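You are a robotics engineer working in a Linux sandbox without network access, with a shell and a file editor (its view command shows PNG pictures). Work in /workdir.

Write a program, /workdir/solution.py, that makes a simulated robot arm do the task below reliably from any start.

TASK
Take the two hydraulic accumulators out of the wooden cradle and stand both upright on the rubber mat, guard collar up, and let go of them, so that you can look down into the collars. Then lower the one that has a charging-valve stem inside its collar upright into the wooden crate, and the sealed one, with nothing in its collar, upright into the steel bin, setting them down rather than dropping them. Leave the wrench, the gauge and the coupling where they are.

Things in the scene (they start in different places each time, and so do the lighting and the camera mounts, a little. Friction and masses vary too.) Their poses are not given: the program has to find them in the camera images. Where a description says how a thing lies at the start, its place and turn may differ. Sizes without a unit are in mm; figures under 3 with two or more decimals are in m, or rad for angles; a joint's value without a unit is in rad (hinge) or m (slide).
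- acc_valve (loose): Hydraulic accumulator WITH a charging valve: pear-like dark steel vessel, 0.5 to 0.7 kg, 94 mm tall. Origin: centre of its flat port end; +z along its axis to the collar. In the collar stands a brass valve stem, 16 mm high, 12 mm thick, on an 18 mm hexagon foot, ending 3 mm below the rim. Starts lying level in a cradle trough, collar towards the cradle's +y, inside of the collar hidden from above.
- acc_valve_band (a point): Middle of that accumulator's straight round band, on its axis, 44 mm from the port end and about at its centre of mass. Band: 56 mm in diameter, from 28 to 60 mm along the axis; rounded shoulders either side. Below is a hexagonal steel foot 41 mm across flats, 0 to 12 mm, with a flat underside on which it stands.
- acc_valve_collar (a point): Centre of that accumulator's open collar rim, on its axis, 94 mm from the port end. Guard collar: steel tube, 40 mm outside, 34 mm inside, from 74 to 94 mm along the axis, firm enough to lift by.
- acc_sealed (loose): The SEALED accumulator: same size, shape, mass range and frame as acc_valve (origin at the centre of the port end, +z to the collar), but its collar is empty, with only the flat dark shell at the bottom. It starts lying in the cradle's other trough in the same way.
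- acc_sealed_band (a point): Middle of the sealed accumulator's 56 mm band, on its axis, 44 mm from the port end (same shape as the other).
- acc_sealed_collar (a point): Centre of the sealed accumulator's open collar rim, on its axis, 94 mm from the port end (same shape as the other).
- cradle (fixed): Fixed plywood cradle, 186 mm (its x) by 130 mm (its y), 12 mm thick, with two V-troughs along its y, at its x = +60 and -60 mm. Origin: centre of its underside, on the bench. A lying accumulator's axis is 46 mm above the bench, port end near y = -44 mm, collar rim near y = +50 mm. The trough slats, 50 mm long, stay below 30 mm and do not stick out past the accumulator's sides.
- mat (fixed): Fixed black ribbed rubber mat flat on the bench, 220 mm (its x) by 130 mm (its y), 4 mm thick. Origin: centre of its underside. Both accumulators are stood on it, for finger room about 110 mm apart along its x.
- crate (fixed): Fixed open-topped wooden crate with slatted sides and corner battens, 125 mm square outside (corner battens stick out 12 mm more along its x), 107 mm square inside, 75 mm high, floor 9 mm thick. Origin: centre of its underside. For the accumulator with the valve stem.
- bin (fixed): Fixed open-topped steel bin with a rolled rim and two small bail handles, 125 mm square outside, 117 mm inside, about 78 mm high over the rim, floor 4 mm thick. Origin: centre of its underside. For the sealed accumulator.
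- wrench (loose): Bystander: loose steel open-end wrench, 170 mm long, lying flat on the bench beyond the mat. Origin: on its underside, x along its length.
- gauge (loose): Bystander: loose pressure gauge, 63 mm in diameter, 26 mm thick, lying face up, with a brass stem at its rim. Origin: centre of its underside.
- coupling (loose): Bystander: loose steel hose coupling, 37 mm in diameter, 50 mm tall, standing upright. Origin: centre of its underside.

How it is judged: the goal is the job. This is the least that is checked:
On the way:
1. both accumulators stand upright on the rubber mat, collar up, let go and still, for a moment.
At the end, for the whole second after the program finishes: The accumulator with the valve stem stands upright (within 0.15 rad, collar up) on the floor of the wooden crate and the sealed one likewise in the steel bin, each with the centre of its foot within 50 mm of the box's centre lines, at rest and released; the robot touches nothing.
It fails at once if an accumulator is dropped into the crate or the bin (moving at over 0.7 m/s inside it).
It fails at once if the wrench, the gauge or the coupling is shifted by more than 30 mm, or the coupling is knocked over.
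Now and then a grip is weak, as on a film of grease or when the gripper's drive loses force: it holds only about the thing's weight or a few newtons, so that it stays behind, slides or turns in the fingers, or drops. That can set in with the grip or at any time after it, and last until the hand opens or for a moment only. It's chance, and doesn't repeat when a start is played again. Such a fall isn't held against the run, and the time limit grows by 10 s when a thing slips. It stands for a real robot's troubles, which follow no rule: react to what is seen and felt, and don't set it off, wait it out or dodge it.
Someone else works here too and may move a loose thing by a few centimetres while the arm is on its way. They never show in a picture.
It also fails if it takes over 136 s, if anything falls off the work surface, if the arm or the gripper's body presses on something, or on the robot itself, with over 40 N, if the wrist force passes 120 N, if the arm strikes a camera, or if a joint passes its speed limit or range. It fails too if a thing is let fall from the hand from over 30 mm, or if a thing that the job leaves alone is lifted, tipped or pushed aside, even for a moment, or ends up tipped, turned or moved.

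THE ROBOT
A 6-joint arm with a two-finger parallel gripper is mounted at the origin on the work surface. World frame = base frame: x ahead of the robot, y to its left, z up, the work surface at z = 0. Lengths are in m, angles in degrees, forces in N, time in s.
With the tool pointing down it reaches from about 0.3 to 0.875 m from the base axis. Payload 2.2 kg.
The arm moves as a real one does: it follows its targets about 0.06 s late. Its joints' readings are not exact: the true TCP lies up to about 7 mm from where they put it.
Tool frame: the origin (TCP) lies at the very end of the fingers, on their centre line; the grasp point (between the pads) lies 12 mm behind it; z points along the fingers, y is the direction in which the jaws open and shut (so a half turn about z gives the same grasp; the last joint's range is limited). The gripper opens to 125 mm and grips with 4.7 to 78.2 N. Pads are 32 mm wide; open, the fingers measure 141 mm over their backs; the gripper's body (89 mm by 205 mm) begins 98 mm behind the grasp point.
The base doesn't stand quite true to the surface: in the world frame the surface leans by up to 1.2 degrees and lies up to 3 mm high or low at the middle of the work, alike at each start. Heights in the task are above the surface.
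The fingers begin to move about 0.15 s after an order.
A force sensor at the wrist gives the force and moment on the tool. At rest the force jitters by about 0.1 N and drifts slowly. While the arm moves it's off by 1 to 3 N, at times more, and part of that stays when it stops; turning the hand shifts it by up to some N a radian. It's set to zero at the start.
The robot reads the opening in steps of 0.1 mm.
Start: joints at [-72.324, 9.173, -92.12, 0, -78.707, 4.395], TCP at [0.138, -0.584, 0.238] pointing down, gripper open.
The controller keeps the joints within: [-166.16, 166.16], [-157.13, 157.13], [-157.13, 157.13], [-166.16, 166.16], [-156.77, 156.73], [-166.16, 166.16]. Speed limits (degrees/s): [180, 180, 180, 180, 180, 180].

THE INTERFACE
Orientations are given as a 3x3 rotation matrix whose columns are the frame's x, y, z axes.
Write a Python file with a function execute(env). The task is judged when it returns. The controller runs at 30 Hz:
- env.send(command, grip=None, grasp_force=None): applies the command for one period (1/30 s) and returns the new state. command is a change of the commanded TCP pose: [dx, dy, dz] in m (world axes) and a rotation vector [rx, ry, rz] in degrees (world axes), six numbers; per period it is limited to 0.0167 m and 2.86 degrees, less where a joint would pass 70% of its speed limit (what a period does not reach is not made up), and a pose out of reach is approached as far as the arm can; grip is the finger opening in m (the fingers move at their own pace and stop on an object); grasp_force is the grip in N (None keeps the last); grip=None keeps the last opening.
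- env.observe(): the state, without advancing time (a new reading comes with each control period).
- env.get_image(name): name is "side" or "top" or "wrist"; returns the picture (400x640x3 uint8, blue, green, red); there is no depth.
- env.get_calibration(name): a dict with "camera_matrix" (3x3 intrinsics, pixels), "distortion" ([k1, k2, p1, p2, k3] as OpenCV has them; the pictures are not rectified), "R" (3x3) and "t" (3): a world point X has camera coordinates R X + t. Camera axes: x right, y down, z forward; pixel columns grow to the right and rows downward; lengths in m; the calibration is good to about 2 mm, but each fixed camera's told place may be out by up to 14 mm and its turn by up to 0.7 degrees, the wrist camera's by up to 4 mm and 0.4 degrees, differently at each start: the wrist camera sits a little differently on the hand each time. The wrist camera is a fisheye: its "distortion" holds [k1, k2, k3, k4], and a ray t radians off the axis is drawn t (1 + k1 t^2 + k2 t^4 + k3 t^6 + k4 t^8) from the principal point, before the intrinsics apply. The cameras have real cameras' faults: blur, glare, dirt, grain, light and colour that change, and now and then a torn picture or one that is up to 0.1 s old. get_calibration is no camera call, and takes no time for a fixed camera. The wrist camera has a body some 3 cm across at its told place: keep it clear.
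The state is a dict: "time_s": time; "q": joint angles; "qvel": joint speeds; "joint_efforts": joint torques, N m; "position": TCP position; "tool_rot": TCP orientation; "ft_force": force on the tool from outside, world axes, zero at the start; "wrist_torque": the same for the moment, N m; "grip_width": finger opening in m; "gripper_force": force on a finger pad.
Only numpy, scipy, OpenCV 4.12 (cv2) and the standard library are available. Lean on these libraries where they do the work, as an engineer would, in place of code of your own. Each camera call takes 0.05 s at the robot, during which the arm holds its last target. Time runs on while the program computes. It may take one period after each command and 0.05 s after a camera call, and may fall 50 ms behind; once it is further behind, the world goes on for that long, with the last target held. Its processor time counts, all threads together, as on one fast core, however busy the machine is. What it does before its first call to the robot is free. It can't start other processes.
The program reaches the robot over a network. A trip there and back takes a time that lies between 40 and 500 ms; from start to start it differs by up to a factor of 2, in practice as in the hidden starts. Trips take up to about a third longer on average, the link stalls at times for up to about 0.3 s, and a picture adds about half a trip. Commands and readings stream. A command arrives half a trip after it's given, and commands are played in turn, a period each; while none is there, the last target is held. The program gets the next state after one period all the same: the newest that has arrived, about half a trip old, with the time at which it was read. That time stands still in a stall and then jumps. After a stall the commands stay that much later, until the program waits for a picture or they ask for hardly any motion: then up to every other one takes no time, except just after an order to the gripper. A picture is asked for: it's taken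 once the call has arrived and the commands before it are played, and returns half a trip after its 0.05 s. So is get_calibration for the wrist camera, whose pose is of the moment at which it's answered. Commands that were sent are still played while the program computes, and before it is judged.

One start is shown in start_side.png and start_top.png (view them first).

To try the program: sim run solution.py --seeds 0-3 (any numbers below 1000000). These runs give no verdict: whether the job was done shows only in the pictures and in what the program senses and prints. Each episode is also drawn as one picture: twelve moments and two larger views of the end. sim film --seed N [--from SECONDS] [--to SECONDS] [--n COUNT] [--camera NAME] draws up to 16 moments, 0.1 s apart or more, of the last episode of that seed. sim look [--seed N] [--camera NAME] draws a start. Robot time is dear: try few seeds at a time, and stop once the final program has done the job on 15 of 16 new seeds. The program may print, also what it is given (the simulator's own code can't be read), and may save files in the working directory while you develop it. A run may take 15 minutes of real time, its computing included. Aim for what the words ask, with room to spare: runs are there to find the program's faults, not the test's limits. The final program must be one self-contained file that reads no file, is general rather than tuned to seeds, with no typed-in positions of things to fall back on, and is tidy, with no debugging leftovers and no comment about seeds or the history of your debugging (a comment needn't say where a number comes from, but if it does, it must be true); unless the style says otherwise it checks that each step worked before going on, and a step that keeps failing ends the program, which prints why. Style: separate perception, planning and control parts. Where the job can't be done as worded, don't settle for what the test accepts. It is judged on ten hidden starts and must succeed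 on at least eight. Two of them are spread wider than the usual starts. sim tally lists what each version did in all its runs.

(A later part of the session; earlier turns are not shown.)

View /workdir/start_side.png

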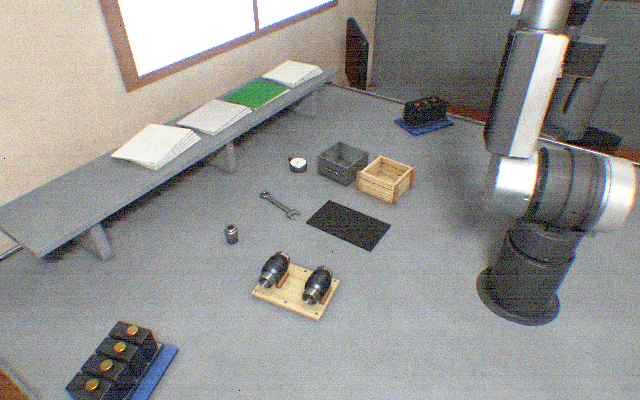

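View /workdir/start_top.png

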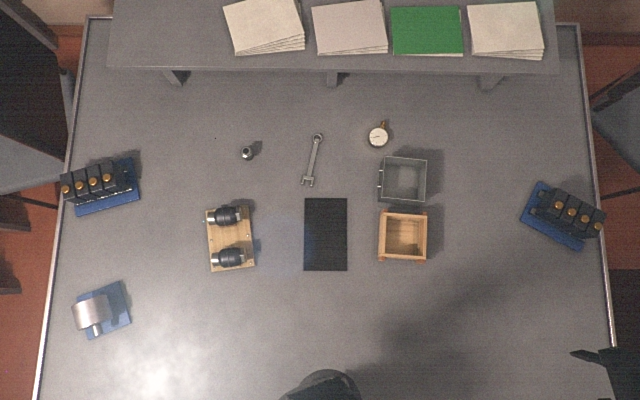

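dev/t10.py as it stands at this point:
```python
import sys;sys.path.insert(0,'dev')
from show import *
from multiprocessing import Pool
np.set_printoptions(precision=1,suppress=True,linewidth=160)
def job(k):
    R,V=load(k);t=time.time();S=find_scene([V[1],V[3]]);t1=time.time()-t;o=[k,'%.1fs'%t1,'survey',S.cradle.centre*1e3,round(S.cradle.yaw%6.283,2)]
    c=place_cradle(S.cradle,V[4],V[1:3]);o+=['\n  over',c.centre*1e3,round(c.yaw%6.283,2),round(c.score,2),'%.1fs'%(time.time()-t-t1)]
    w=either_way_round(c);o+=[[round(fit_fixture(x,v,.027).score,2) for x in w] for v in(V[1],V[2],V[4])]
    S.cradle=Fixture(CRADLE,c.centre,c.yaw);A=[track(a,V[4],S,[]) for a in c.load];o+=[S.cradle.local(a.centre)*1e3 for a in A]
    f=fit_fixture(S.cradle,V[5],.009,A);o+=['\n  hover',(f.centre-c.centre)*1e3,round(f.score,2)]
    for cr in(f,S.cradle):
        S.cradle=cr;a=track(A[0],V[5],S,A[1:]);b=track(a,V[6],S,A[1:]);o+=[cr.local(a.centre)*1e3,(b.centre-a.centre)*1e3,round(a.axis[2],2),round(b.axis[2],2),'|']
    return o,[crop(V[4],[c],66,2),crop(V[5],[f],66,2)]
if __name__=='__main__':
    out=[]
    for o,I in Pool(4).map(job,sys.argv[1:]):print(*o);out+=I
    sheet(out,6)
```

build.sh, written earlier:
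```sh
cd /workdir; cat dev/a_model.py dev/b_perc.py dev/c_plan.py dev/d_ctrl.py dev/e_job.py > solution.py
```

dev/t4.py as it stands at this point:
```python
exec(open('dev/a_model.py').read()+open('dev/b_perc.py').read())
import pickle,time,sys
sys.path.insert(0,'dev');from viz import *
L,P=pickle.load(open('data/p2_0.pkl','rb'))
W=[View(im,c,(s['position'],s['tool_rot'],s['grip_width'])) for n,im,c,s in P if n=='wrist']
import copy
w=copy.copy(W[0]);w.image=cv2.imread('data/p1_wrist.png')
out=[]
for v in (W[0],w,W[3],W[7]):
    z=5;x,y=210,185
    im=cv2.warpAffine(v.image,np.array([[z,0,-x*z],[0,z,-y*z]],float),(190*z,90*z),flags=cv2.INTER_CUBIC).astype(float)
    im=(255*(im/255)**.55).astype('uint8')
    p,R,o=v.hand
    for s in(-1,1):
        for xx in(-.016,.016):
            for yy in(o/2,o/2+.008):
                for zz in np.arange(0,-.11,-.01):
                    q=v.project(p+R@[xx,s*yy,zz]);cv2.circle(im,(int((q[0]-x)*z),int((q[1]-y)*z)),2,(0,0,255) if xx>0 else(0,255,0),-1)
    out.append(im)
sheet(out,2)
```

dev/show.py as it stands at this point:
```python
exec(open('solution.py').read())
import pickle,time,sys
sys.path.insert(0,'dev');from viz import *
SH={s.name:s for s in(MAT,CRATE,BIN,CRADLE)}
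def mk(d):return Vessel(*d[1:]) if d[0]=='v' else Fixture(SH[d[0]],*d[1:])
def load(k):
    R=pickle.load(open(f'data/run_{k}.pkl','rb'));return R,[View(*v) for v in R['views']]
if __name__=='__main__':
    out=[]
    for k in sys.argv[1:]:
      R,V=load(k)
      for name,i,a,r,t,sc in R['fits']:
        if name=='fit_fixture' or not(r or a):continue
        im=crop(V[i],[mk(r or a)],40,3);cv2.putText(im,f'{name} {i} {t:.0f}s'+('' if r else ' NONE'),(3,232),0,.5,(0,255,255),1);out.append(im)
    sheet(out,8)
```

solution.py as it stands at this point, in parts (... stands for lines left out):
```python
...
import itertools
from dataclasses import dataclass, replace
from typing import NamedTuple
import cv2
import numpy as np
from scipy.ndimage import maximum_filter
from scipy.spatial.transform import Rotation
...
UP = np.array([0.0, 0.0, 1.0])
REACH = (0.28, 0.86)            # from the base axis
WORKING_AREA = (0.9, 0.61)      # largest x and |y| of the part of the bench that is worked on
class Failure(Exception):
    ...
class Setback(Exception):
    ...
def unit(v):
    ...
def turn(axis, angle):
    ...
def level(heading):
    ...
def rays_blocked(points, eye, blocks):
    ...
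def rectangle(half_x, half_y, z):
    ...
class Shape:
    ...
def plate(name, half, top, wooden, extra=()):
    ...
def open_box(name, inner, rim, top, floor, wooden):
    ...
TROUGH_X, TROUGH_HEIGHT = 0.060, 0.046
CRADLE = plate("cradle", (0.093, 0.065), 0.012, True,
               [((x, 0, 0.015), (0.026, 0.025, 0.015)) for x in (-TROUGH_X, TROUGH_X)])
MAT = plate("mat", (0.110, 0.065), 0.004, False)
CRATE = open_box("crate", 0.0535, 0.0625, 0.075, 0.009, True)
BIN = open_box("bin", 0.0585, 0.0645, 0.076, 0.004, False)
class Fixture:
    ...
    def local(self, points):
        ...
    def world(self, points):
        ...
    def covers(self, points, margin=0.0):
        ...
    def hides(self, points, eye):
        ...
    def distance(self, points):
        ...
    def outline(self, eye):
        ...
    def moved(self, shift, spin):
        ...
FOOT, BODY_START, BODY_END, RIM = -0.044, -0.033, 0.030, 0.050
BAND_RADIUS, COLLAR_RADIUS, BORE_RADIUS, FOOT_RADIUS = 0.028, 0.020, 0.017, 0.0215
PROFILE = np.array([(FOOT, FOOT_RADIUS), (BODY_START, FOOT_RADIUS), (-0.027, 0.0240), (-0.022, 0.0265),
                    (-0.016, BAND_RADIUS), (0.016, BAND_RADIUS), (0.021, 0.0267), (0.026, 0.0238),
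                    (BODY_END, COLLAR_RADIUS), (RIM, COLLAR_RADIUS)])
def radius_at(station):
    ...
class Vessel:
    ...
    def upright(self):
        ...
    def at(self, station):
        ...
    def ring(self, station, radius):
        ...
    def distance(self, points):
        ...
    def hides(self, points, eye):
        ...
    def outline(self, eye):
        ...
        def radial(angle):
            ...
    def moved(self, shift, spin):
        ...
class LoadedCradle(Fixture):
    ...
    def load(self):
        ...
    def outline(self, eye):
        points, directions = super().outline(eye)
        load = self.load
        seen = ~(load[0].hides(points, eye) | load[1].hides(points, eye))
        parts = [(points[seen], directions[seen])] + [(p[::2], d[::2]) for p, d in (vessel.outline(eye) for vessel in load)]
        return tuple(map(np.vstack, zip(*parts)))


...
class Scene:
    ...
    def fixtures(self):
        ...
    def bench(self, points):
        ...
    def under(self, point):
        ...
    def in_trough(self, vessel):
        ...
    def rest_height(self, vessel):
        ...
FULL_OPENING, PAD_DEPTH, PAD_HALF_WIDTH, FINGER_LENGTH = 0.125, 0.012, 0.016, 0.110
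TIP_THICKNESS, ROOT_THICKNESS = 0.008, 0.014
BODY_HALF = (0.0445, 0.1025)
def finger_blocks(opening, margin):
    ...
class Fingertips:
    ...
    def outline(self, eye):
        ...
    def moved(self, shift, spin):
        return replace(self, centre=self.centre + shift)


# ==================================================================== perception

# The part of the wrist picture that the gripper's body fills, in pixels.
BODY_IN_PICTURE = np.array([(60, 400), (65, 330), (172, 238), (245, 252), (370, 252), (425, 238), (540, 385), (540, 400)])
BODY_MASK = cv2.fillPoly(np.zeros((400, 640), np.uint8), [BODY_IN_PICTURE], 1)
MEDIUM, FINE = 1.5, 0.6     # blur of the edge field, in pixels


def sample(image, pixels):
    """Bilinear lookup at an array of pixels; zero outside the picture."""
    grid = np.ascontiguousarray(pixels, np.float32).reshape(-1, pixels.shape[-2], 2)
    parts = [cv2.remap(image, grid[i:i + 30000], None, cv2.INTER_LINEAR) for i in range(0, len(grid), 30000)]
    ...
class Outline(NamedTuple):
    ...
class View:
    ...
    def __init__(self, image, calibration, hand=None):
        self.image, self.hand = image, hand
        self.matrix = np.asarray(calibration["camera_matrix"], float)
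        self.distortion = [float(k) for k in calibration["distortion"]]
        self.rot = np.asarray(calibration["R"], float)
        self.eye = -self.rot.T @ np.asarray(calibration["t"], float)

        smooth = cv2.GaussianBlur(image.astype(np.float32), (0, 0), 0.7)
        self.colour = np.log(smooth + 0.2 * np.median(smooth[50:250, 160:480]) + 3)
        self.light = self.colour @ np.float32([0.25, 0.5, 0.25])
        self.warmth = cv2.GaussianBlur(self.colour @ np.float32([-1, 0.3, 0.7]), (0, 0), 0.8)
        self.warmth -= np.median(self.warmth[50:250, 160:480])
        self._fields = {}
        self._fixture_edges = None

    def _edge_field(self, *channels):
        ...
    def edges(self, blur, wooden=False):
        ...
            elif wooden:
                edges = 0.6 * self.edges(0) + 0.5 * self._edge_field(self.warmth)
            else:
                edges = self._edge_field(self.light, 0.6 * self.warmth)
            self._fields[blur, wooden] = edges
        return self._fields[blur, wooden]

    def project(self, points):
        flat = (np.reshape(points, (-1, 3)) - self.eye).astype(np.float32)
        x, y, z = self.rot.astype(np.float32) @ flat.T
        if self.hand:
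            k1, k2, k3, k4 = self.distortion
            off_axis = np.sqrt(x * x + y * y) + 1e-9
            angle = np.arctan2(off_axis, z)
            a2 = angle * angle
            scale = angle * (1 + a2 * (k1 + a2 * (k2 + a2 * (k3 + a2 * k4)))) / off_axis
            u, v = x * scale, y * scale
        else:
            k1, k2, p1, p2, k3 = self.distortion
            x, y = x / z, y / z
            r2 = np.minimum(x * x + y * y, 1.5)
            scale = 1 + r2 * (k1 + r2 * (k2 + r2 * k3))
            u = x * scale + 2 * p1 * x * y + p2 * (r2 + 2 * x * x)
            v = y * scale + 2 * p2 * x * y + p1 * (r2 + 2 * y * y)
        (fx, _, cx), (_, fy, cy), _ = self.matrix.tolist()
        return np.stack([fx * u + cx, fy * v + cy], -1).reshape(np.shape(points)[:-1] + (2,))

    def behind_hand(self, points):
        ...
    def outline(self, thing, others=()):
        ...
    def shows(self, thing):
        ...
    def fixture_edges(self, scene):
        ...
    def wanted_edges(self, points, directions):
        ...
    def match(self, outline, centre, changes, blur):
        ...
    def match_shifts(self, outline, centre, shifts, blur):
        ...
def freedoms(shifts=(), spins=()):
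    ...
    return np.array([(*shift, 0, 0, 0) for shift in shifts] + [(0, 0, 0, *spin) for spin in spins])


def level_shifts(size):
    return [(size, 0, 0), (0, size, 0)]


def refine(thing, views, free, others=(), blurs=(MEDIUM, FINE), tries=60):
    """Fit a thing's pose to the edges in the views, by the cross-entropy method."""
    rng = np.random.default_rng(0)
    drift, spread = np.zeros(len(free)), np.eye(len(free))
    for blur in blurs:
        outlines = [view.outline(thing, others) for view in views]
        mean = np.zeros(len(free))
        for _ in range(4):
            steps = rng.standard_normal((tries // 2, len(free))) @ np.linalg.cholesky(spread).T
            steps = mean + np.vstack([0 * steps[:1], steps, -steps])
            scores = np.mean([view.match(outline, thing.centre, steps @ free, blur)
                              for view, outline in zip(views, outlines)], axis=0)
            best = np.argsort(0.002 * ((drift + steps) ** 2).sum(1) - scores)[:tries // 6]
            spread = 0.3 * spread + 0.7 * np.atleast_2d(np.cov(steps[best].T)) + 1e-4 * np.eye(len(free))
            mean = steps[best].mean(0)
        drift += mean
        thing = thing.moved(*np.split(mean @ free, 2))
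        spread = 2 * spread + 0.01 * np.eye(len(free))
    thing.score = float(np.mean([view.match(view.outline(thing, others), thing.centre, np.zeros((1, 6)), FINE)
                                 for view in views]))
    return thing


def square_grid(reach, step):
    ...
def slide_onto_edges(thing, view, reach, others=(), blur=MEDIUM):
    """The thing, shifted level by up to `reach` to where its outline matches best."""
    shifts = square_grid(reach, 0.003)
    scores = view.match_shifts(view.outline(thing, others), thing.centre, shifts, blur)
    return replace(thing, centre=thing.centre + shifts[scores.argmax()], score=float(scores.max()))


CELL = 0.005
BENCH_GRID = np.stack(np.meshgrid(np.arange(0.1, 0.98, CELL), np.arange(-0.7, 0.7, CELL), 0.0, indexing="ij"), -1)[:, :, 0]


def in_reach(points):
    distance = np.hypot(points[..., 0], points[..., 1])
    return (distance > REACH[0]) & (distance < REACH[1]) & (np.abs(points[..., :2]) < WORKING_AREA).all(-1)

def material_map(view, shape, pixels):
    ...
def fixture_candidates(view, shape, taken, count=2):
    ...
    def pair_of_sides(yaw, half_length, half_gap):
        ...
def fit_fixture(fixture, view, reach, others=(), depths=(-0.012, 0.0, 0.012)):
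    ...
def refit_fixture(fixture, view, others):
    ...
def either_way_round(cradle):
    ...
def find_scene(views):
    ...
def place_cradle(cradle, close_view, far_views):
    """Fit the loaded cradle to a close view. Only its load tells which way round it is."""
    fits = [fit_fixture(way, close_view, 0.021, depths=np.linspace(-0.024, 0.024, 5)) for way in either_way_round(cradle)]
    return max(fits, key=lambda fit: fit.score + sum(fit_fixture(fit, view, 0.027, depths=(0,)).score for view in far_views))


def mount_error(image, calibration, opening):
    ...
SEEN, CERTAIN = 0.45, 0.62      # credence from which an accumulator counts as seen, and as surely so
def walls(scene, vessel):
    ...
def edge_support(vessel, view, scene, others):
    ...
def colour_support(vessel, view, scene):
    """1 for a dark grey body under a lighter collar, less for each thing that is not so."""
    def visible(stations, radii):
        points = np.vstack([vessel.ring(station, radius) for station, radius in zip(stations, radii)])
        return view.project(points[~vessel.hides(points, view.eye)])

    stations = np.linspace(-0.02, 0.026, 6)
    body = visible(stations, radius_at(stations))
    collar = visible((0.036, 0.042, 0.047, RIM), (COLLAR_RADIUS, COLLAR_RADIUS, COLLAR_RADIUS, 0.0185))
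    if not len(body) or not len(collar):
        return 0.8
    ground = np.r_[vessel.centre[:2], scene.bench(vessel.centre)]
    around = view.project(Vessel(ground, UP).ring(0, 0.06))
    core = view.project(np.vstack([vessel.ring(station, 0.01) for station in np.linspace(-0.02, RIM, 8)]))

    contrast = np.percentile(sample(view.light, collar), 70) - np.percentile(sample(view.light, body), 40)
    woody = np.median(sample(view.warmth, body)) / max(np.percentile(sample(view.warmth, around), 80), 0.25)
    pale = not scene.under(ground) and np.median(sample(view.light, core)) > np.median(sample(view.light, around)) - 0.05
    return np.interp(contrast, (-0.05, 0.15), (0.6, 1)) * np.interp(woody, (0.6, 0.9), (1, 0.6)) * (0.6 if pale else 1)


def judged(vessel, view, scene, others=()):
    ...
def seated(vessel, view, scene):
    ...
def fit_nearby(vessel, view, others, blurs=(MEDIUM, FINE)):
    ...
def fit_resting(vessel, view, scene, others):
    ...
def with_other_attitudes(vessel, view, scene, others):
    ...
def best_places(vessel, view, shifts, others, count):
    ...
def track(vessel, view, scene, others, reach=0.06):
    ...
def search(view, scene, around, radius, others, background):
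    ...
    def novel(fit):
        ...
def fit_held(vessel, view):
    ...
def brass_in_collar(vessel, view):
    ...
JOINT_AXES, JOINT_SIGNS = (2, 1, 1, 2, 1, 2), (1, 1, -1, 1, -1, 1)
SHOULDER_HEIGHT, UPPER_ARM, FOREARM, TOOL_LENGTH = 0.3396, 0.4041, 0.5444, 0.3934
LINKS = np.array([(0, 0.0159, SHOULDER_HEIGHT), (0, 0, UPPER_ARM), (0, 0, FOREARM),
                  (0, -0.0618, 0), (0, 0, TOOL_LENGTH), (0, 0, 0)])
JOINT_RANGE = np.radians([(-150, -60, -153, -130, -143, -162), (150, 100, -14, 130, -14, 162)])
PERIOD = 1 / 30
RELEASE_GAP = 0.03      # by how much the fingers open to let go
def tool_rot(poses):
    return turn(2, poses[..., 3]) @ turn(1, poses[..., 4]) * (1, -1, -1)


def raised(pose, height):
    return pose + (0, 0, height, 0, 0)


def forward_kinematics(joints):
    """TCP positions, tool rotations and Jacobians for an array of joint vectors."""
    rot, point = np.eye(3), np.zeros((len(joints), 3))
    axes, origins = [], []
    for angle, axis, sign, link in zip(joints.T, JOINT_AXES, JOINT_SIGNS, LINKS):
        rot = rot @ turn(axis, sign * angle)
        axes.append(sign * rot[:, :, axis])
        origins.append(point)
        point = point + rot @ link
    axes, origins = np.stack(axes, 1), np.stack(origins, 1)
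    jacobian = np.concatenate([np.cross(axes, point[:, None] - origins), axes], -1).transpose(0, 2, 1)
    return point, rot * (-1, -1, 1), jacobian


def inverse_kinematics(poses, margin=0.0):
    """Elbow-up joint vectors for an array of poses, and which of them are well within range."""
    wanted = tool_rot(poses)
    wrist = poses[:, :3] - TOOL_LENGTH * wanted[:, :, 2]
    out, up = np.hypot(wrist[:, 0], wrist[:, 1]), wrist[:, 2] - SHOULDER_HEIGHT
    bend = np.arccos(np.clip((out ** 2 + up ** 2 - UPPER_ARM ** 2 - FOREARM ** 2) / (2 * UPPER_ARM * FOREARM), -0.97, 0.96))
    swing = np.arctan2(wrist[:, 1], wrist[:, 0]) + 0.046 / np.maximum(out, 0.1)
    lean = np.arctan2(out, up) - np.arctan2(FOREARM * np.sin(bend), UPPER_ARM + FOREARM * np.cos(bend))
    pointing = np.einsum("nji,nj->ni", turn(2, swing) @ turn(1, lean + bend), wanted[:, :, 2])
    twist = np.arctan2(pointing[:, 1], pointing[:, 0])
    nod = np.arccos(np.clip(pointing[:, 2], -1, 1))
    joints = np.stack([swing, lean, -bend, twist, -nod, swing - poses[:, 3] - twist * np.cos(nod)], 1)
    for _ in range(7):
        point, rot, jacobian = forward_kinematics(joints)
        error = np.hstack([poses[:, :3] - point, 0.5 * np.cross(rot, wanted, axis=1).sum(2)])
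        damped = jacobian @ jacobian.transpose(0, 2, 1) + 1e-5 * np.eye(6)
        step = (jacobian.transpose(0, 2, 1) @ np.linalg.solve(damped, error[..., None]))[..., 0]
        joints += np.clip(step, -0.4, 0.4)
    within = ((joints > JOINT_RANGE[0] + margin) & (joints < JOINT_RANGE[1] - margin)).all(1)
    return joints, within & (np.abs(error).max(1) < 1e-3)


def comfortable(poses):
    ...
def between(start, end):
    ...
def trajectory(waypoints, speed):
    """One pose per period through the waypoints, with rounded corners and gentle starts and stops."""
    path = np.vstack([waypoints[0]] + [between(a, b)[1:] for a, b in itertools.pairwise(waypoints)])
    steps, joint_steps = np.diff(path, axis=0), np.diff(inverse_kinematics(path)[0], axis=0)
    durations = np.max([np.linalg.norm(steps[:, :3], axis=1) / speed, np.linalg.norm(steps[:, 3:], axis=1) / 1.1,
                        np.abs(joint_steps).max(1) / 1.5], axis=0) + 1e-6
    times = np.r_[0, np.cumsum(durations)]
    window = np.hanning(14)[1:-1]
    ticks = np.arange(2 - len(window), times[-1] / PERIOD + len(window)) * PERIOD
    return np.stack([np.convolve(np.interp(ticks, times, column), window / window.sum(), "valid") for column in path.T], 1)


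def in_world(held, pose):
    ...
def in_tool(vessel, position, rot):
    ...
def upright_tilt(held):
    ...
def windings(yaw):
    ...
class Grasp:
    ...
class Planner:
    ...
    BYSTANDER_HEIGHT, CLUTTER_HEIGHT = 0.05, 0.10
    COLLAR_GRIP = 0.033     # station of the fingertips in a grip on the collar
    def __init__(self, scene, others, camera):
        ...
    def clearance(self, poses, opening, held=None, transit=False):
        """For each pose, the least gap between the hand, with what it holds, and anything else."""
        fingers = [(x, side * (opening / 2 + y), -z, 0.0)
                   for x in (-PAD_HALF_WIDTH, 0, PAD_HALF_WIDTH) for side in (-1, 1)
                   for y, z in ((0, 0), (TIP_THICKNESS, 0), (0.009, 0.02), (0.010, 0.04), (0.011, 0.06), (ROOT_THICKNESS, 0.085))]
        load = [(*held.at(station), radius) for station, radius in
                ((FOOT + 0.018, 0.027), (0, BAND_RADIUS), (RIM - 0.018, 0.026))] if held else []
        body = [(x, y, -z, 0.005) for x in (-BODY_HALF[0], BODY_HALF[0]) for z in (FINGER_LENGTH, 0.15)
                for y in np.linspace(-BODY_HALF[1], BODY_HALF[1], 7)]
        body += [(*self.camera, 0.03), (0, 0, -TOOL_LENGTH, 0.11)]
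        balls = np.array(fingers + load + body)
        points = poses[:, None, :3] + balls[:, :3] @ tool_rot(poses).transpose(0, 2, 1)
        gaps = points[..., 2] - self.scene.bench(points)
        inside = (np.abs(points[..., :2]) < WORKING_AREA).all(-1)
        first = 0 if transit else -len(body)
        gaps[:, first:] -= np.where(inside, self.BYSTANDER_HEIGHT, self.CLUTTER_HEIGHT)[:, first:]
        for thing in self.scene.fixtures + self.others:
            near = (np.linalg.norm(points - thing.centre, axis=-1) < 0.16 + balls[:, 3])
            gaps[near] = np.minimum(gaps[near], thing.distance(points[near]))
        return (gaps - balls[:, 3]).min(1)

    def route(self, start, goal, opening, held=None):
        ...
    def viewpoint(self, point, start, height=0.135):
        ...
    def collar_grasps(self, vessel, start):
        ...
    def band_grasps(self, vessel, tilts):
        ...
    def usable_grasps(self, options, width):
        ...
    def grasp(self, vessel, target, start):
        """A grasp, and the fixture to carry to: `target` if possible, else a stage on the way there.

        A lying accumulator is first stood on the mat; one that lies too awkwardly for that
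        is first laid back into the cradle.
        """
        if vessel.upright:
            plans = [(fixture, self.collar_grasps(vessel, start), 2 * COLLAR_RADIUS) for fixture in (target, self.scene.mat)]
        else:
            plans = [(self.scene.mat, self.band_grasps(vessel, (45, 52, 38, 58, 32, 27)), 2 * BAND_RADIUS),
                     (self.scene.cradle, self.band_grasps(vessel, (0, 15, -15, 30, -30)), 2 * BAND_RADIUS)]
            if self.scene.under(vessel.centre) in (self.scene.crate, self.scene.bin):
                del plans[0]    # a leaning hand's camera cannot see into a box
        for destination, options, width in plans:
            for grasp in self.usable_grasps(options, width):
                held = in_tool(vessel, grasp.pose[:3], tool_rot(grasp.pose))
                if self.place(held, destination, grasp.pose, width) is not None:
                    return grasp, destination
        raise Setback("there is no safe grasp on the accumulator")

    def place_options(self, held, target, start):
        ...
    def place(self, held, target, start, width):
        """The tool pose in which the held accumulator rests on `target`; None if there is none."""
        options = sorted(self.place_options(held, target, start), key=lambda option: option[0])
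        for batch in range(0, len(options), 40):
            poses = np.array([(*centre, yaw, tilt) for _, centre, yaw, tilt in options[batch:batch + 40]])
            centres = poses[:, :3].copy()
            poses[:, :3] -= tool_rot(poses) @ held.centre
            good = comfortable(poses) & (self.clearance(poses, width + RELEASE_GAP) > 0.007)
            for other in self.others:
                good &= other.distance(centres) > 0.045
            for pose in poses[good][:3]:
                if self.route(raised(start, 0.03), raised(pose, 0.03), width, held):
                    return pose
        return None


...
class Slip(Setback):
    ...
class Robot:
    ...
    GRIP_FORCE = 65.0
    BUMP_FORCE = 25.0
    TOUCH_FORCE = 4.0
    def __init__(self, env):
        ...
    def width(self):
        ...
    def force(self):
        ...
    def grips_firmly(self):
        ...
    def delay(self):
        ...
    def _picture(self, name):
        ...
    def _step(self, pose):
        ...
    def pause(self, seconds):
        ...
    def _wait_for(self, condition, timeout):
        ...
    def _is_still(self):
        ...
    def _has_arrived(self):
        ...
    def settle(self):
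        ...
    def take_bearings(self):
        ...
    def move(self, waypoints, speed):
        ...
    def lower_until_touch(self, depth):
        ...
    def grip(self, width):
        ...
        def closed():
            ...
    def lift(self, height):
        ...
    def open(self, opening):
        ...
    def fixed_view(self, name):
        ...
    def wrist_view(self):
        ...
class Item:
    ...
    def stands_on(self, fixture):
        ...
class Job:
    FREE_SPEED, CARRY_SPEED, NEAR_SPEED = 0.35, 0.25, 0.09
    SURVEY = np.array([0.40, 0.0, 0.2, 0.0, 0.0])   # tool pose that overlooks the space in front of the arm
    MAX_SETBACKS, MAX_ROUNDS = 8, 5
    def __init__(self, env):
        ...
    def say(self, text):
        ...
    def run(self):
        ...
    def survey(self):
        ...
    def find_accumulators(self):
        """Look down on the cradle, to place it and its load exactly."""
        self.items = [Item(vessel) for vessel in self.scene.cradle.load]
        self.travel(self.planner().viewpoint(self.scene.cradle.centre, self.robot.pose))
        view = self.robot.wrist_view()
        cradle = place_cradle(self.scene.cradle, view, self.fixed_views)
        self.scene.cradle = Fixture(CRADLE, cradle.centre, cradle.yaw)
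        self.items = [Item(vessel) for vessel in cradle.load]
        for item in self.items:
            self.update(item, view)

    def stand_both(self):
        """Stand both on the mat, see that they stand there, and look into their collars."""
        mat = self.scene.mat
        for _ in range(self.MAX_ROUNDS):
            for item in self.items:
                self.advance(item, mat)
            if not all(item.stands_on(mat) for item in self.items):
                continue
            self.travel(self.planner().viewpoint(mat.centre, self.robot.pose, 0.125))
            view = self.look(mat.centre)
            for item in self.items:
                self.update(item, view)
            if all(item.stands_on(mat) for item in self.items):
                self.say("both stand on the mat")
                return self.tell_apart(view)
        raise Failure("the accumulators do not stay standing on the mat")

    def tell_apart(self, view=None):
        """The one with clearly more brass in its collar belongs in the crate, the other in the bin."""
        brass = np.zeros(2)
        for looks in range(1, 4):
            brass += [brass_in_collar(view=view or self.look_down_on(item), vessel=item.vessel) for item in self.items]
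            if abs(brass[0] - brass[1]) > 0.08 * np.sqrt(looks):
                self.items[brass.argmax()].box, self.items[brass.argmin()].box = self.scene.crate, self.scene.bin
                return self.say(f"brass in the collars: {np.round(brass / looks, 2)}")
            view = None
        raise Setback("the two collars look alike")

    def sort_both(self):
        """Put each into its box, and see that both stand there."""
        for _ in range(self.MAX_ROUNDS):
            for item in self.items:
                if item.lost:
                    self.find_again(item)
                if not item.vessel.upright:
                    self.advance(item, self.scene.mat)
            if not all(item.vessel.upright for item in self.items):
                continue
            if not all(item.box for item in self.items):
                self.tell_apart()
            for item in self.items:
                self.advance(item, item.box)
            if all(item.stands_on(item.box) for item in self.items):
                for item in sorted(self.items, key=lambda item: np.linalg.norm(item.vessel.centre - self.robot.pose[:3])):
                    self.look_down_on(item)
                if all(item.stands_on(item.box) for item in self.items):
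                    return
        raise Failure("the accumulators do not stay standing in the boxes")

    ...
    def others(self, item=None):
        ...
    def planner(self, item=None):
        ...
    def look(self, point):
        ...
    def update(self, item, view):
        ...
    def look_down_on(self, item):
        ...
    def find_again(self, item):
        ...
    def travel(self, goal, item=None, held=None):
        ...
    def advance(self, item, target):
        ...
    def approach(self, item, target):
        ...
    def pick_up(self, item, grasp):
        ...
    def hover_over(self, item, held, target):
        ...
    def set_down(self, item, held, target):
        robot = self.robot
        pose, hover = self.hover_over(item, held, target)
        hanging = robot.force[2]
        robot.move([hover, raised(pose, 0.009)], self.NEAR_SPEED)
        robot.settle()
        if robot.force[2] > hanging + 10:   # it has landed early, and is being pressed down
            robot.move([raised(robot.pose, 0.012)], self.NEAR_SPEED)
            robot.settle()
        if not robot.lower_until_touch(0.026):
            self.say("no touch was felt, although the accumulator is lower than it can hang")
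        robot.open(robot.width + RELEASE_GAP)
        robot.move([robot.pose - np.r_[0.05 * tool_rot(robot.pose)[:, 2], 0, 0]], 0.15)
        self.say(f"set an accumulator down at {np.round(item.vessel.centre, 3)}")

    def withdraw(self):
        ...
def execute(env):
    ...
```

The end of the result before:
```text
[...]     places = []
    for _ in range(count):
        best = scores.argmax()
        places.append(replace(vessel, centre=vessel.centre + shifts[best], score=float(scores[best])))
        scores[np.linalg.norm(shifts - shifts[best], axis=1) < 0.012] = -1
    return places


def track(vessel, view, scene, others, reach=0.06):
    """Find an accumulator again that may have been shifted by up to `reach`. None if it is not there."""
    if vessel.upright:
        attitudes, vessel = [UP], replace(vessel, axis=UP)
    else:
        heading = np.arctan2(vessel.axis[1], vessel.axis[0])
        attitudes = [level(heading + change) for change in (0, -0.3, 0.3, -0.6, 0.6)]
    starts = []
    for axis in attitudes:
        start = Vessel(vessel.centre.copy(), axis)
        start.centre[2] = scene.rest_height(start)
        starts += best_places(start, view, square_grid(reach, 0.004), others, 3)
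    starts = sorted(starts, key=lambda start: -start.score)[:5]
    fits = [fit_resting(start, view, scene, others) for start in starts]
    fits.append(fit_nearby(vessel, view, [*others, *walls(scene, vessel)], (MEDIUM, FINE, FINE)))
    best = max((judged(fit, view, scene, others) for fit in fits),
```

```bash
cd /workdir; python3 - <<'E'
import re
def sub(s,a,b):
    assert s.count(a)==1,(a,s.count(a));return s.replace(a,b)
s=open('dev/a_model.py').read()
s=sub(s,'''        parts = [(points[seen], directions[seen])] + [(p[::2], d[::2]) for p, d in (vessel.outline(eye) for vessel in load)]
''','''        parts = [(points[seen], directions[seen])]
        parts += [[part[::2] for part in vessel.outline(eye)] for vessel in load]
''')
open('dev/a_model.py','w').write(s)
s=open('dev/b_perc.py').read()
s=sub(s,"(245, 252), (370, 252), (425","(245, 252),\n                            (370, 252), (425")
s=sub(s,"self.image, self.hand = image, hand","self.hand = hand")
s=s.replace("self.colour","colour").replace("[50:250, 160:480]","[MIDDLE]")
s=sub(s,"MEDIUM, FINE = 1.5","MIDDLE = np.s_[50:250, 160:480]     # the part of any picture that is mostly bench\nMEDIUM, FINE = 1.5")
s=sub(s,"    def project(self, points):\n","    def project(self, points):\n        \"\"\"Pixels of world points, by OpenCV's lens models but without the cost of their Jacobians.\"\"\"\n")
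s=sub(s,'''def refine(thing, views, free''','def refine(thing, view, free').replace("to the edges in the views, by","to the edges in the view, by")
s=sub(s,"outlines = [view.outline(thing, others) for view in views]","outline = view.outline(thing, others)")
s=sub(s,'''np.mean([view.match(outline, thing.centre, steps @ free, blur)
                              for view, outline in zip(views, outlines)], axis=0)''',"view.match(outline, thing.centre, steps @ free, blur)")
s=sub(s,'''float(np.mean([view.match(view.outline(thing, others), thing.centre, np.zeros((1, 6)), FINE)
                                 for view in views]))''',"float(view.match(view.outline(thing, others), thing.centre, np.zeros((1, 6)), FINE)[0])")
s=s.replace("[view], ","view, ")
s=sub(s,'''np.stack(np.meshgrid(np.arange(0.1, 0.98, CELL), np.arange(-0.7, 0.7, CELL), 0.0, indexing="ij"), -1)[:, :, 0]''','''np.moveaxis(np.mgrid[0.1:0.98:CELL, -0.7:0.7:CELL, 0:1][..., 0], 0, -1)''')
s=sub(s,"        fit = refine(slide_onto_edges(fixture, view, 0.012, others), view, freedoms(level_shifts(0.002), [0.03 * UP]), others)","        start = slide_onto_edges(fixture, view, 0.012, others)\n        fit = refine(start, view, freedoms(level_shifts(0.002), [0.03 * UP]), others)")
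s=sub(s,'''    fits = [fit_fixture(way, close_view, 0.021, depths=np.linspace(-0.024, 0.024, 5)) for way in either_way_round(cradle)]
    return max(fits, key=lambda fit: fit.score + sum(fit_fixture(fit, view, 0.027, depths=(0,)).score for view in far_views))
''','''    def merit(fit):
        return fit.score + sum(fit_fixture(fit, view, 0.027, depths=(0,)).score for view in far_views)

    depths = np.linspace(-0.024, 0.024, 5)
    return max((fit_fixture(way, close_view, 0.021, depths=depths) for way in either_way_round(cradle)), key=merit)
''')
s=sub(s,"    pale = not scene.under(ground) and np.median(sample(view.light, core)) > np.median(sample(view.light, around)) - 0.05\n","    darkness = np.median(sample(view.light, around)) - np.median(sample(view.light, core))\n    pale = darkness < 0.05 and not scene.under(ground)\n")
open('dev/b_perc.py','w').write(s)
s=open('dev/c_plan.py').read()
s=sub(s,"def forward_kinematics",'''def backed_off(pose):
    """The pose drawn back along the fingers, clear of what they have let go."""
    return pose - np.r_[0.05 * tool_rot(pose)[:, 2], 0, 0]


def forward_kinematics''')
s=sub(s,'''            good = comfortable(poses) & (self.clearance(poses, width + RELEASE_GAP) > 0.007)
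''','''            good = comfortable(poses) & comfortable(np.array([backed_off(pose) for pose in poses]))
            good &= self.clearance(poses, width + RELEASE_GAP) > 0.007
''')
s=sub(s,"    bend = np.arccos(np.clip((out ** 2 + up ** 2 - UPPER_ARM ** 2 - FOREARM ** 2) / (2 * UPPER_ARM * FOREARM), -0.97, 0.96))\n","    cosine = (out ** 2 + up ** 2 - UPPER_ARM ** 2 - FOREARM ** 2) / (2 * UPPER_ARM * FOREARM)\n    bend = np.arccos(np.clip(cosine, -0.97, 0.96))\n")
s=sub(s,'''    return np.stack([np.convolve(np.interp(ticks, times, column), window / window.sum(), "valid") for column in path.T], 1)''','''    timed = [np.interp(ticks, times, column) for column in path.T]
    return np.stack([np.convolve(column, window / window.sum(), "valid") for column in timed], 1)''')
s=sub(s,'''        fingers = [(x, side * (opening / 2 + y), -z, 0.0)
                   for x in (-PAD_HALF_WIDTH, 0, PAD_HALF_WIDTH) for side in (-1, 1)
                   for y, z in ((0, 0), (TIP_THICKNESS, 0), (0.009, 0.02), (0.010, 0.04), (0.011, 0.06), (ROOT_THICKNESS, 0.085))]
''','''        taper = ((0, 0), (TIP_THICKNESS, 0), (0.009, 0.02), (0.010, 0.04), (0.011, 0.06), (ROOT_THICKNESS, 0.085))
        fingers = [(x, side * (opening / 2 + y), -z, 0.0)
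                   for x in (-PAD_HALF_WIDTH, 0, PAD_HALF_WIDTH) for side in (-1, 1) for y, z in taper]
''')
s=sub(s,"2 * COLLAR_RADIUS) for fixture in (target","2 * COLLAR_RADIUS)\n                     for fixture in (target")
open('dev/c_plan.py','w').write(s)
s=open('dev/e_job.py').read()
s=sub(s,"robot.pose - np.r_[0.05 * tool_rot(robot.pose)[:, 2], 0, 0]","backed_off(robot.pose)")
s=sub(s,'''            self.update(item, view)

    def stand_both''','''            item.vessel = track(item.vessel, view, self.scene, self.others(item)) or item.vessel

    def stand_both''')
s=sub(s,'''                for item in sorted(self.items, key=lambda item: np.linalg.norm(item.vessel.centre - self.robot.pose[:3])):
''','''                hand = self.robot.pose[:3]
                for item in sorted(self.items, key=lambda item: np.linalg.norm(item.vessel.centre - hand)):
''')
s=sub(s,'''            brass += [brass_in_collar(view=view or self.look_down_on(item), vessel=item.vessel) for item in self.items]
''','''            for index, item in enumerate(self.items):
                seen_in = view or self.look_down_on(item)
                brass[index] += brass_in_collar(item.vessel, seen_in)
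''')
s=sub(s,'''                return self.say(f"brass in the collars: {np.round(brass / looks, 2)}")''','''                self.say(f"brass in the collars: {np.round(brass / looks, 2)}")
                return''')
s=sub(s,"                return self.tell_apart(view)","                self.tell_apart(view)\n                return")
s=sub(s,'''        self.say(f"set an accumulator down at {np.round(item.vessel.centre, 3)}")''','''        self.say(f"set an accumulator down: {self.scene.under(item.vessel.centre).shape.name}")''')
open('dev/e_job.py','w').write(s)
s=open('dev/show.py').read()
s=s.replace("return R,[View(*v) for v in R['views']]","V=[View(*v) for v in R['views']]\n    for v,w in zip(V,R['views']):v.image=w[0]\n    return R,V")
open('dev/show.py','w').write(s)
E
sh dev/build.sh; awk 'length>120{print FNR": "length}' solution.py; export OMP_NUM_THREADS=1; python3 dev/t13.py | grep -v dest | head -5; python3 dev/t10.py 230661 238063 | cut -c1-150; sed -n '/^class Planner/,$p' solution.py | head -190
```

```bash
cd /workdir; sim run solution.py --seeds 1001-1004
```

```text
Counter({'tilt38': 45, 'tilt32': 9, 'FAIL': 8, 'yaw': 8}) 22.9 19.99225 0.48816784280861086
[20.45  5.62 49.54] [ 0.12 -0.99  0.  ] 0.529709143387644
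there is no safe grasp on the accumulator
[18.97  4.92 49.43] [ 0.11 -0.99  0.  ] 0.5650730962338655
there is no safe grasp on the accumulator
230661 2.0s survey [517.5 314.4  -8.8] 6.03 
  over [522.3 311.2 -12. ] 6.03 0.36 0.2s [0.46, 0.35] [0.6, 0.5] [0.36, 0.33] [-60.3  -0.   44.5] [60.5  0.  45.1] 
  hover [ 3.9 -6.1 -0.6] 0.52 [-65.2   1.3  45.6] [ 1.3 -2.5  1.9] 0.0 0.0 | [-59.9  -5.5  44.7] [1.8 0.4 2.3] 0.0 0.0 |
238063 2.0s survey [538.5 240.8  -8.1] 5.95 
  over [542.9 239.   -9.9] 5.94 0.49 0.2s [0.51, 0.44] [0.52, 0.46] [0.49, 0.44] [-61.    0.2  44.7] [59.8 -0.2 45.6] 
  hover [-0.2  0.7  2.4] 0.76 [-59.8  -6.9  40.8] [1.4 0.3 2.3] 0.0 0.0 | [-60.3  -5.8  43.2] [1.6 0.7 2.7] 0.0 0.0 |
class Planner:
    """Chooses grasps, places and routes that the arm can reach, clear of the scene and of `others`."""

    # Bystanders may be anywhere on the bare bench, and taller things outside the working area.
    # The gripper's body always stays above them, and so do the fingers and their load in transit.
    BYSTANDER_HEIGHT, CLUTTER_HEIGHT = 0.05, 0.10
    COLLAR_GRIP = 0.033     # station of the fingertips in a grip on the collar

    def __init__(self, scene, others, camera):
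        self.scene, self.others, self.camera = scene, list(others), camera

    def clearance(self, poses, opening, held=None, transit=False):
        """For each pose, the least gap between the hand, with what it holds, and anything else."""
        taper = ((0, 0), (TIP_THICKNESS, 0), (0.009, 0.02), (0.010, 0.04), (0.011, 0.06), (ROOT_THICKNESS, 0.085))
        fingers = [(x, side * (opening / 2 + y), -z, 0.0)
                   for x in (-PAD_HALF_WIDTH, 0, PAD_HALF_WIDTH) for side in (-1, 1) for y, z in taper]
        load = [(*held.at(station), radius) for station, radius in
                ((FOOT + 0.018, 0.027), (0, BAND_RADIUS), (RIM - 0.018, 0.026))] if held else []
        body = [(x, y, -z, 0.005) for x in (-BODY_HALF[0], BODY_HALF[0]) for z in (FINGER_LENGTH, 0.15)
                for y in np.linspace(-BODY_HALF[1], BODY_HALF[1], 7)]
        body += [(*self.camera, 0.03), (0, 0, -TOOL_LENGTH, 0.11)]
        balls = np.array(fingers + load + body)
        points = poses[:, None, :3] + balls[:, :3] @ tool_rot(poses).transpose(0, 2, 1)
        gaps = points[..., 2] - self.scene.bench(points)
        inside = (np.abs(points[..., :2]) < WORKING_AREA).all(-1)
        first = 0 if transit else -len(body)
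        gaps[:, first:] -= np.where(inside, self.BYSTANDER_HEIGHT, self.CLUTTER_HEIGHT)[:, first:]
        for thing in self.scene.fixtures + self.others:
            near = (np.linalg.norm(points - thing.centre, axis=-1) < 0.16 + balls[:, 3])
            gaps[near] = np.minimum(gaps[near], thing.distance(points[near]))
        return (gaps - balls[:, 3]).min(1)

    def route(self, start, goal, opening, held=None):
        """Waypoints that go up, across as low as is safe, and down; None if there is no such way."""
        if np.linalg.norm((goal - start)[:2]) < 0.01 and np.abs(goal - start)[3:].max() < 0.05:
            return [start, goal]
        middle = (start + goal) / 2
        nearer = middle * (0.9, 0.9, 1, 1, 0)
        detours = [[], [nearer], [np.r_[goal[:3], start[3], 0]], [np.r_[start[:3], goal[3], 0]]]
        for detour in detours:
            for height in np.arange(max(start[2], goal[2]), 0.3, 0.01):
                corners = [raised(pose, height - pose[2]) for pose in (start, *detour, goal)]
                across = np.vstack([between(a, b) for a, b in itertools.pairwise(corners)])
                if self.clearance(across, opening, held, transit=True).min() > 0.014:
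                    if inverse_kinematics(across)[1].all():
                        return [start, *corners, goal]
                    break
        return None

    def viewpoint(self, point, start, height=0.135):
        """A pose, fingers down, that has the camera above the point and is quick to reach."""
        yaws = np.arctan2(point[1], point[0]) + np.radians(np.arange(-90, 91, 15))
        poses = np.zeros((len(yaws), 5))
        poses[:, 3] = yaws
        poses[:, :3] = point - tool_rot(poses) @ self.camera
        poses[:, 2] = self.scene.bench(point) + height
        cost = np.abs(yaws - start[3]) + np.abs(yaws - yaws.mean()) * 1.05 + 100 * ~comfortable(poses)
        return poses[cost.argmin()]

    def collar_grasps(self, vessel, start):
        tip = vessel.at(self.COLLAR_GRIP)
        for yaw in np.arctan2(tip[1], tip[0]) + np.radians(np.arange(-90, 91, 15)):
            pose = np.r_[tip, yaw, 0]
            yield 0.1 * abs(yaw - start[3]), pose, raised(pose, 0.045)

    def band_grasps(self, vessel, tilts):
        heading, pitch = np.arctan2(vessel.axis[1], vessel.axis[0]), np.arcsin(vessel.axis[2])
        lift = max(0.0, self.scene.bench(vessel.centre) + 0.034 - vessel.centre[2])
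        for rank, tilt in enumerate(np.radians(tilts)):
            for side in (1, -1):
                for yaw in windings(heading if side > 0 else heading + np.pi):
                    pose = np.r_[vessel.centre + lift * UP, yaw, side * (tilt - pitch / 2)]
                    pose[:3] += (PAD_DEPTH - 0.004) * tool_rot(pose)[:, 2]
                    hover = raised(pose, 0.075)
                    if side < 0:    # the camera is on top, and must see past the gripper's body
                        hover[:3] += 0.075 * np.tan(tilt) * level(heading)
                    yield 0.1 * rank + 0.25 * (side < 0), pose, hover

    def usable_grasps(self, options, width):
        """The options (cost, pose, hover) that can be reached, best first, each as open as is safe."""
        costs, poses, hovers = map(np.array, zip(*options))
        reached = comfortable(poses) & comfortable(hovers)
        usable = []
        for cost, pose, hover in zip(costs[reached], poses[reached], hovers[reached]):
            way = np.linspace(hover, pose, 4)
            choices = [(width + 0.028, 0.004), (width + 0.018, 0.002), (width + 0.01, 0.0)]
            if pose[2] - self.scene.bench(pose[:3]) > self.BYSTANDER_HEIGHT + 0.015:
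                choices = [(FULL_OPENING, 0.008), (0.1, 0.006)] + choices
            for rank, (opening, gap) in enumerate(choices):
                if self.clearance(way, opening).min() > gap:
                    usable.append((cost + 0.08 * rank, Grasp(pose, hover, opening, width)))
                    break
        return [grasp for _, grasp in sorted(usable, key=lambda entry: entry[0])]

    def grasp(self, vessel, target, start):
        """A grasp, and the fixture to carry to: `target` if possible, else a stage on the way there.

        A lying accumulator is first stood on the mat; one that lies too awkwardly for that
        is first laid back into the cradle.
        """
        if vessel.upright:
            plans = [(fixture, self.collar_grasps(vessel, start), 2 * COLLAR_RADIUS)
                     for fixture in (target, self.scene.mat)]
        else:
            plans = [(self.scene.mat, self.band_grasps(vessel, (45, 52, 38, 58, 32, 27)), 2 * BAND_RADIUS),
                     (self.scene.cradle, self.band_grasps(vessel, (0, 15, -15, 30, -30)), 2 * BAND_RADIUS)]
            if self.scene.under(vessel.centre) in (self.scene.crate, self.scene.bin):
                del plans[0]    # a leaning hand's camera cannot see into a box
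        for destination, options, width in plans:
            for grasp in self.usable_grasps(options, width):
                held = in_tool(vessel, grasp.pose[:3], tool_rot(grasp.pose))
                if self.place(held, destination, grasp.pose, width) is not None:
                    return grasp, destination
        raise Setback("there is no safe grasp on the accumulator")

    def place_options(self, held, target, start):
        """(cost, centre of the band, yaw, tilt) for the ways to put the held accumulator on a fixture."""
        tilt = upright_tilt(held)
        if target.shape is CRADLE:
            tilt -= np.copysign(np.pi / 2, tilt)
            yaws = windings(target.yaw + np.pi / 2) + windings(target.yaw - np.pi / 2)
            for x, yaw in itertools.product((-TROUGH_X, TROUGH_X), yaws):
                centre = target.world([x, 0, TROUGH_HEIGHT])
                collar = tool_rot(np.r_[centre, yaw, tilt]) @ held.axis
                yield 0.1 * abs(yaw - start[3]) - collar @ level(target.yaw + np.pi / 2), centre, yaw, tilt
            return
        spots = [(0, 0, 0)]
        if target.shape is MAT:
            spots = [(side * x, y, 8 * np.hypot(x - 0.058, y)) for side in (-1, 1)
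                     for x in (0.058, 0.078, 0.02) for y in (0, -0.025, 0.025)]
        for x, y, cost in spots:
            centre = target.world([x, y, target.shape.floor - FOOT])
            crowding = sum(30 * max(0, 0.1 - np.linalg.norm((other.centre - centre)[:2])) for other in self.others)
            for change in np.radians(np.arange(-240, 241, 15)):
                travel = np.linalg.norm(centre - start[:3])
                yield cost + crowding + travel + 0.3 * abs(change), centre, start[3] + change, tilt

    def place(self, held, target, start, width):
        """The tool pose in which the held accumulator rests on `target`; None if there is none."""
        options = sorted(self.place_options(held, target, start), key=lambda option: option[0])
        for batch in range(0, len(options), 40):
            poses = np.array([(*centre, yaw, tilt) for _, centre, yaw, tilt in options[batch:batch + 40]])
            centres = poses[:, :3].copy()
            poses[:, :3] -= tool_rot(poses) @ held.centre
            good = comfortable(poses) & comfortable(np.array([backed_off(pose) for pose in poses]))
            good &= self.clearance(poses, width + RELEASE_GAP) > 0.007
            for other in self.others:
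                good &= other.distance(centres) > 0.045
            for pose in poses[good][:3]:
                if self.route(raised(start, 0.03), raised(pose, 0.03), width, held):
                    return pose
        return None


# ======================================================================= control

class Slip(Setback):
    """The accumulator has left the hand."""


class Robot:
    """Motions, grips and pictures. `pose` is the tool pose last commanded."""

    GRIP_FORCE = 65.0
    BUMP_FORCE = 25.0
    TOUCH_FORCE = 4.0

    def __init__(self, env):
        self.env = env
        self.state = env.observe()
        self.opening = self.opening_before_grip = FULL_OPENING
        self.holding = False
        self.unloaded = 0.0     # upward force on the empty hand before the last grip
        self.trips = []

        image = self._picture("wrist")
        told = env.get_calibration("wrist")
        self.state = env.observe()
        position, rot = self.state["position"], np.asarray(self.state["tool_rot"])
        self.lens = dict(told, R=told["R"] @ rot, t=told["t"] + told["R"] @ position)
        self.lens["t"] = self.lens["t"] + self.lens["R"] @ mount_error(image, self.lens, self.width)
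        self.camera = -self.lens["R"].T @ self.lens["t"]
        self.pose = np.r_[position, np.arctan2(rot[1, 0], rot[0, 0]), 0.0]
        self._target = position, rot

    @property
    def width(self):
        return self.state["grip_width"]

    @property
```

```text
seed 1001: ran (78.16 s, 5.52 s of it while the program computed)
  peaks (forces smoothed over 0.04 s; joint_speed as a share of its limit): {'wrist_N': 19.86, 'joint_speed': 0.49}
  printed:
      25.2 s  set an accumulator down: mat
      39.7 s  set an accumulator down: mat
      43.8 s  both stand on the mat
      43.8 s  brass in the collars: [ 0.32 -0.03]
      57.7 s  set an accumulator down: crate
      73.5 s  set an accumulator down: bin
      76.7 s  done: both accumulators stand in their boxes
seed 1002: ran (118.96 s, 9.5 s of it while the program computed)
  peaks (forces smoothed over 0.04 s; joint_speed as a share of its limit): {'wrist_N': 21.55, 'joint_speed': 0.49}
  printed:
      19.7 s  the accumulator has moved
      23.9 s  the accumulator has moved
      32.2 s  the accumulator has moved
      36.3 s  the accumulator has moved
      45.2 s  the accumulator has moved
      45.9 s  setback: the accumulator keeps moving
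      51.0 s  found it lying at [0.45  0.264 0.033]
      67.6 s  set an accumulator down: mat
      82.7 s  set an accumulator down: mat
      85.8 s  both stand on the mat
      85.8 s  brass in the collars: [-0.01  0.27]
     100.1 s  set an accumulator down: bin
     113.8 s  set an accumulator down: crate
     117.4 s  done: both accumulators stand in their boxes
seed 1003: ran (79.27 s, 7.49 s of it while the program computed)
  peaks (forces smoothed over 0.04 s; joint_speed as a share of its limit): {'wrist_N': 24.67, 'joint_speed': 0.49}
  printed:
      25.0 s  set an accumulator down: mat
      38.9 s  set an accumulator down: mat
      42.1 s  both stand on the mat
      42.1 s  brass in the collars: [ 0.3  -0.02]
      53.5 s  set an accumulator down: crate
      60.3 s  setback: the accumulator slipped out of the fingers
      61.6 s  found it standing at [ 0.678 -0.049  0.042]
      74.5 s  set an accumulator down: bin
      77.7 s  done: both accumulators stand in their boxes
seed 1004: ran (70.28 s, 5.42 s of it while the program computed)
  peaks (forces smoothed over 0.04 s; joint_speed as a share of its limit): {'wrist_N': 21.02, 'joint_speed': 0.49}
  printed:
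      24.7 s  set an accumulator down: mat
      38.5 s  set an accumulator down: mat
      41.5 s  both stand on the mat
      41.5 s  brass in the collars: [-0.04  0.22]
      53.3 s  set an accumulator down: bin
      65.3 s  set an accumulator down: crate
      68.8 s  done: both accumulators stand in their boxes
seed 1001 drawn, picture: /workdir/pics/film_23_1001.png
seed 1002 drawn, picture: /workdir/pics/film_23_1002.png
seed 1003 drawn, picture: /workdir/pics/film_23_1003.png
seed 1004 drawn, picture: /workdir/pics/film_23_1004.png
4 run
```

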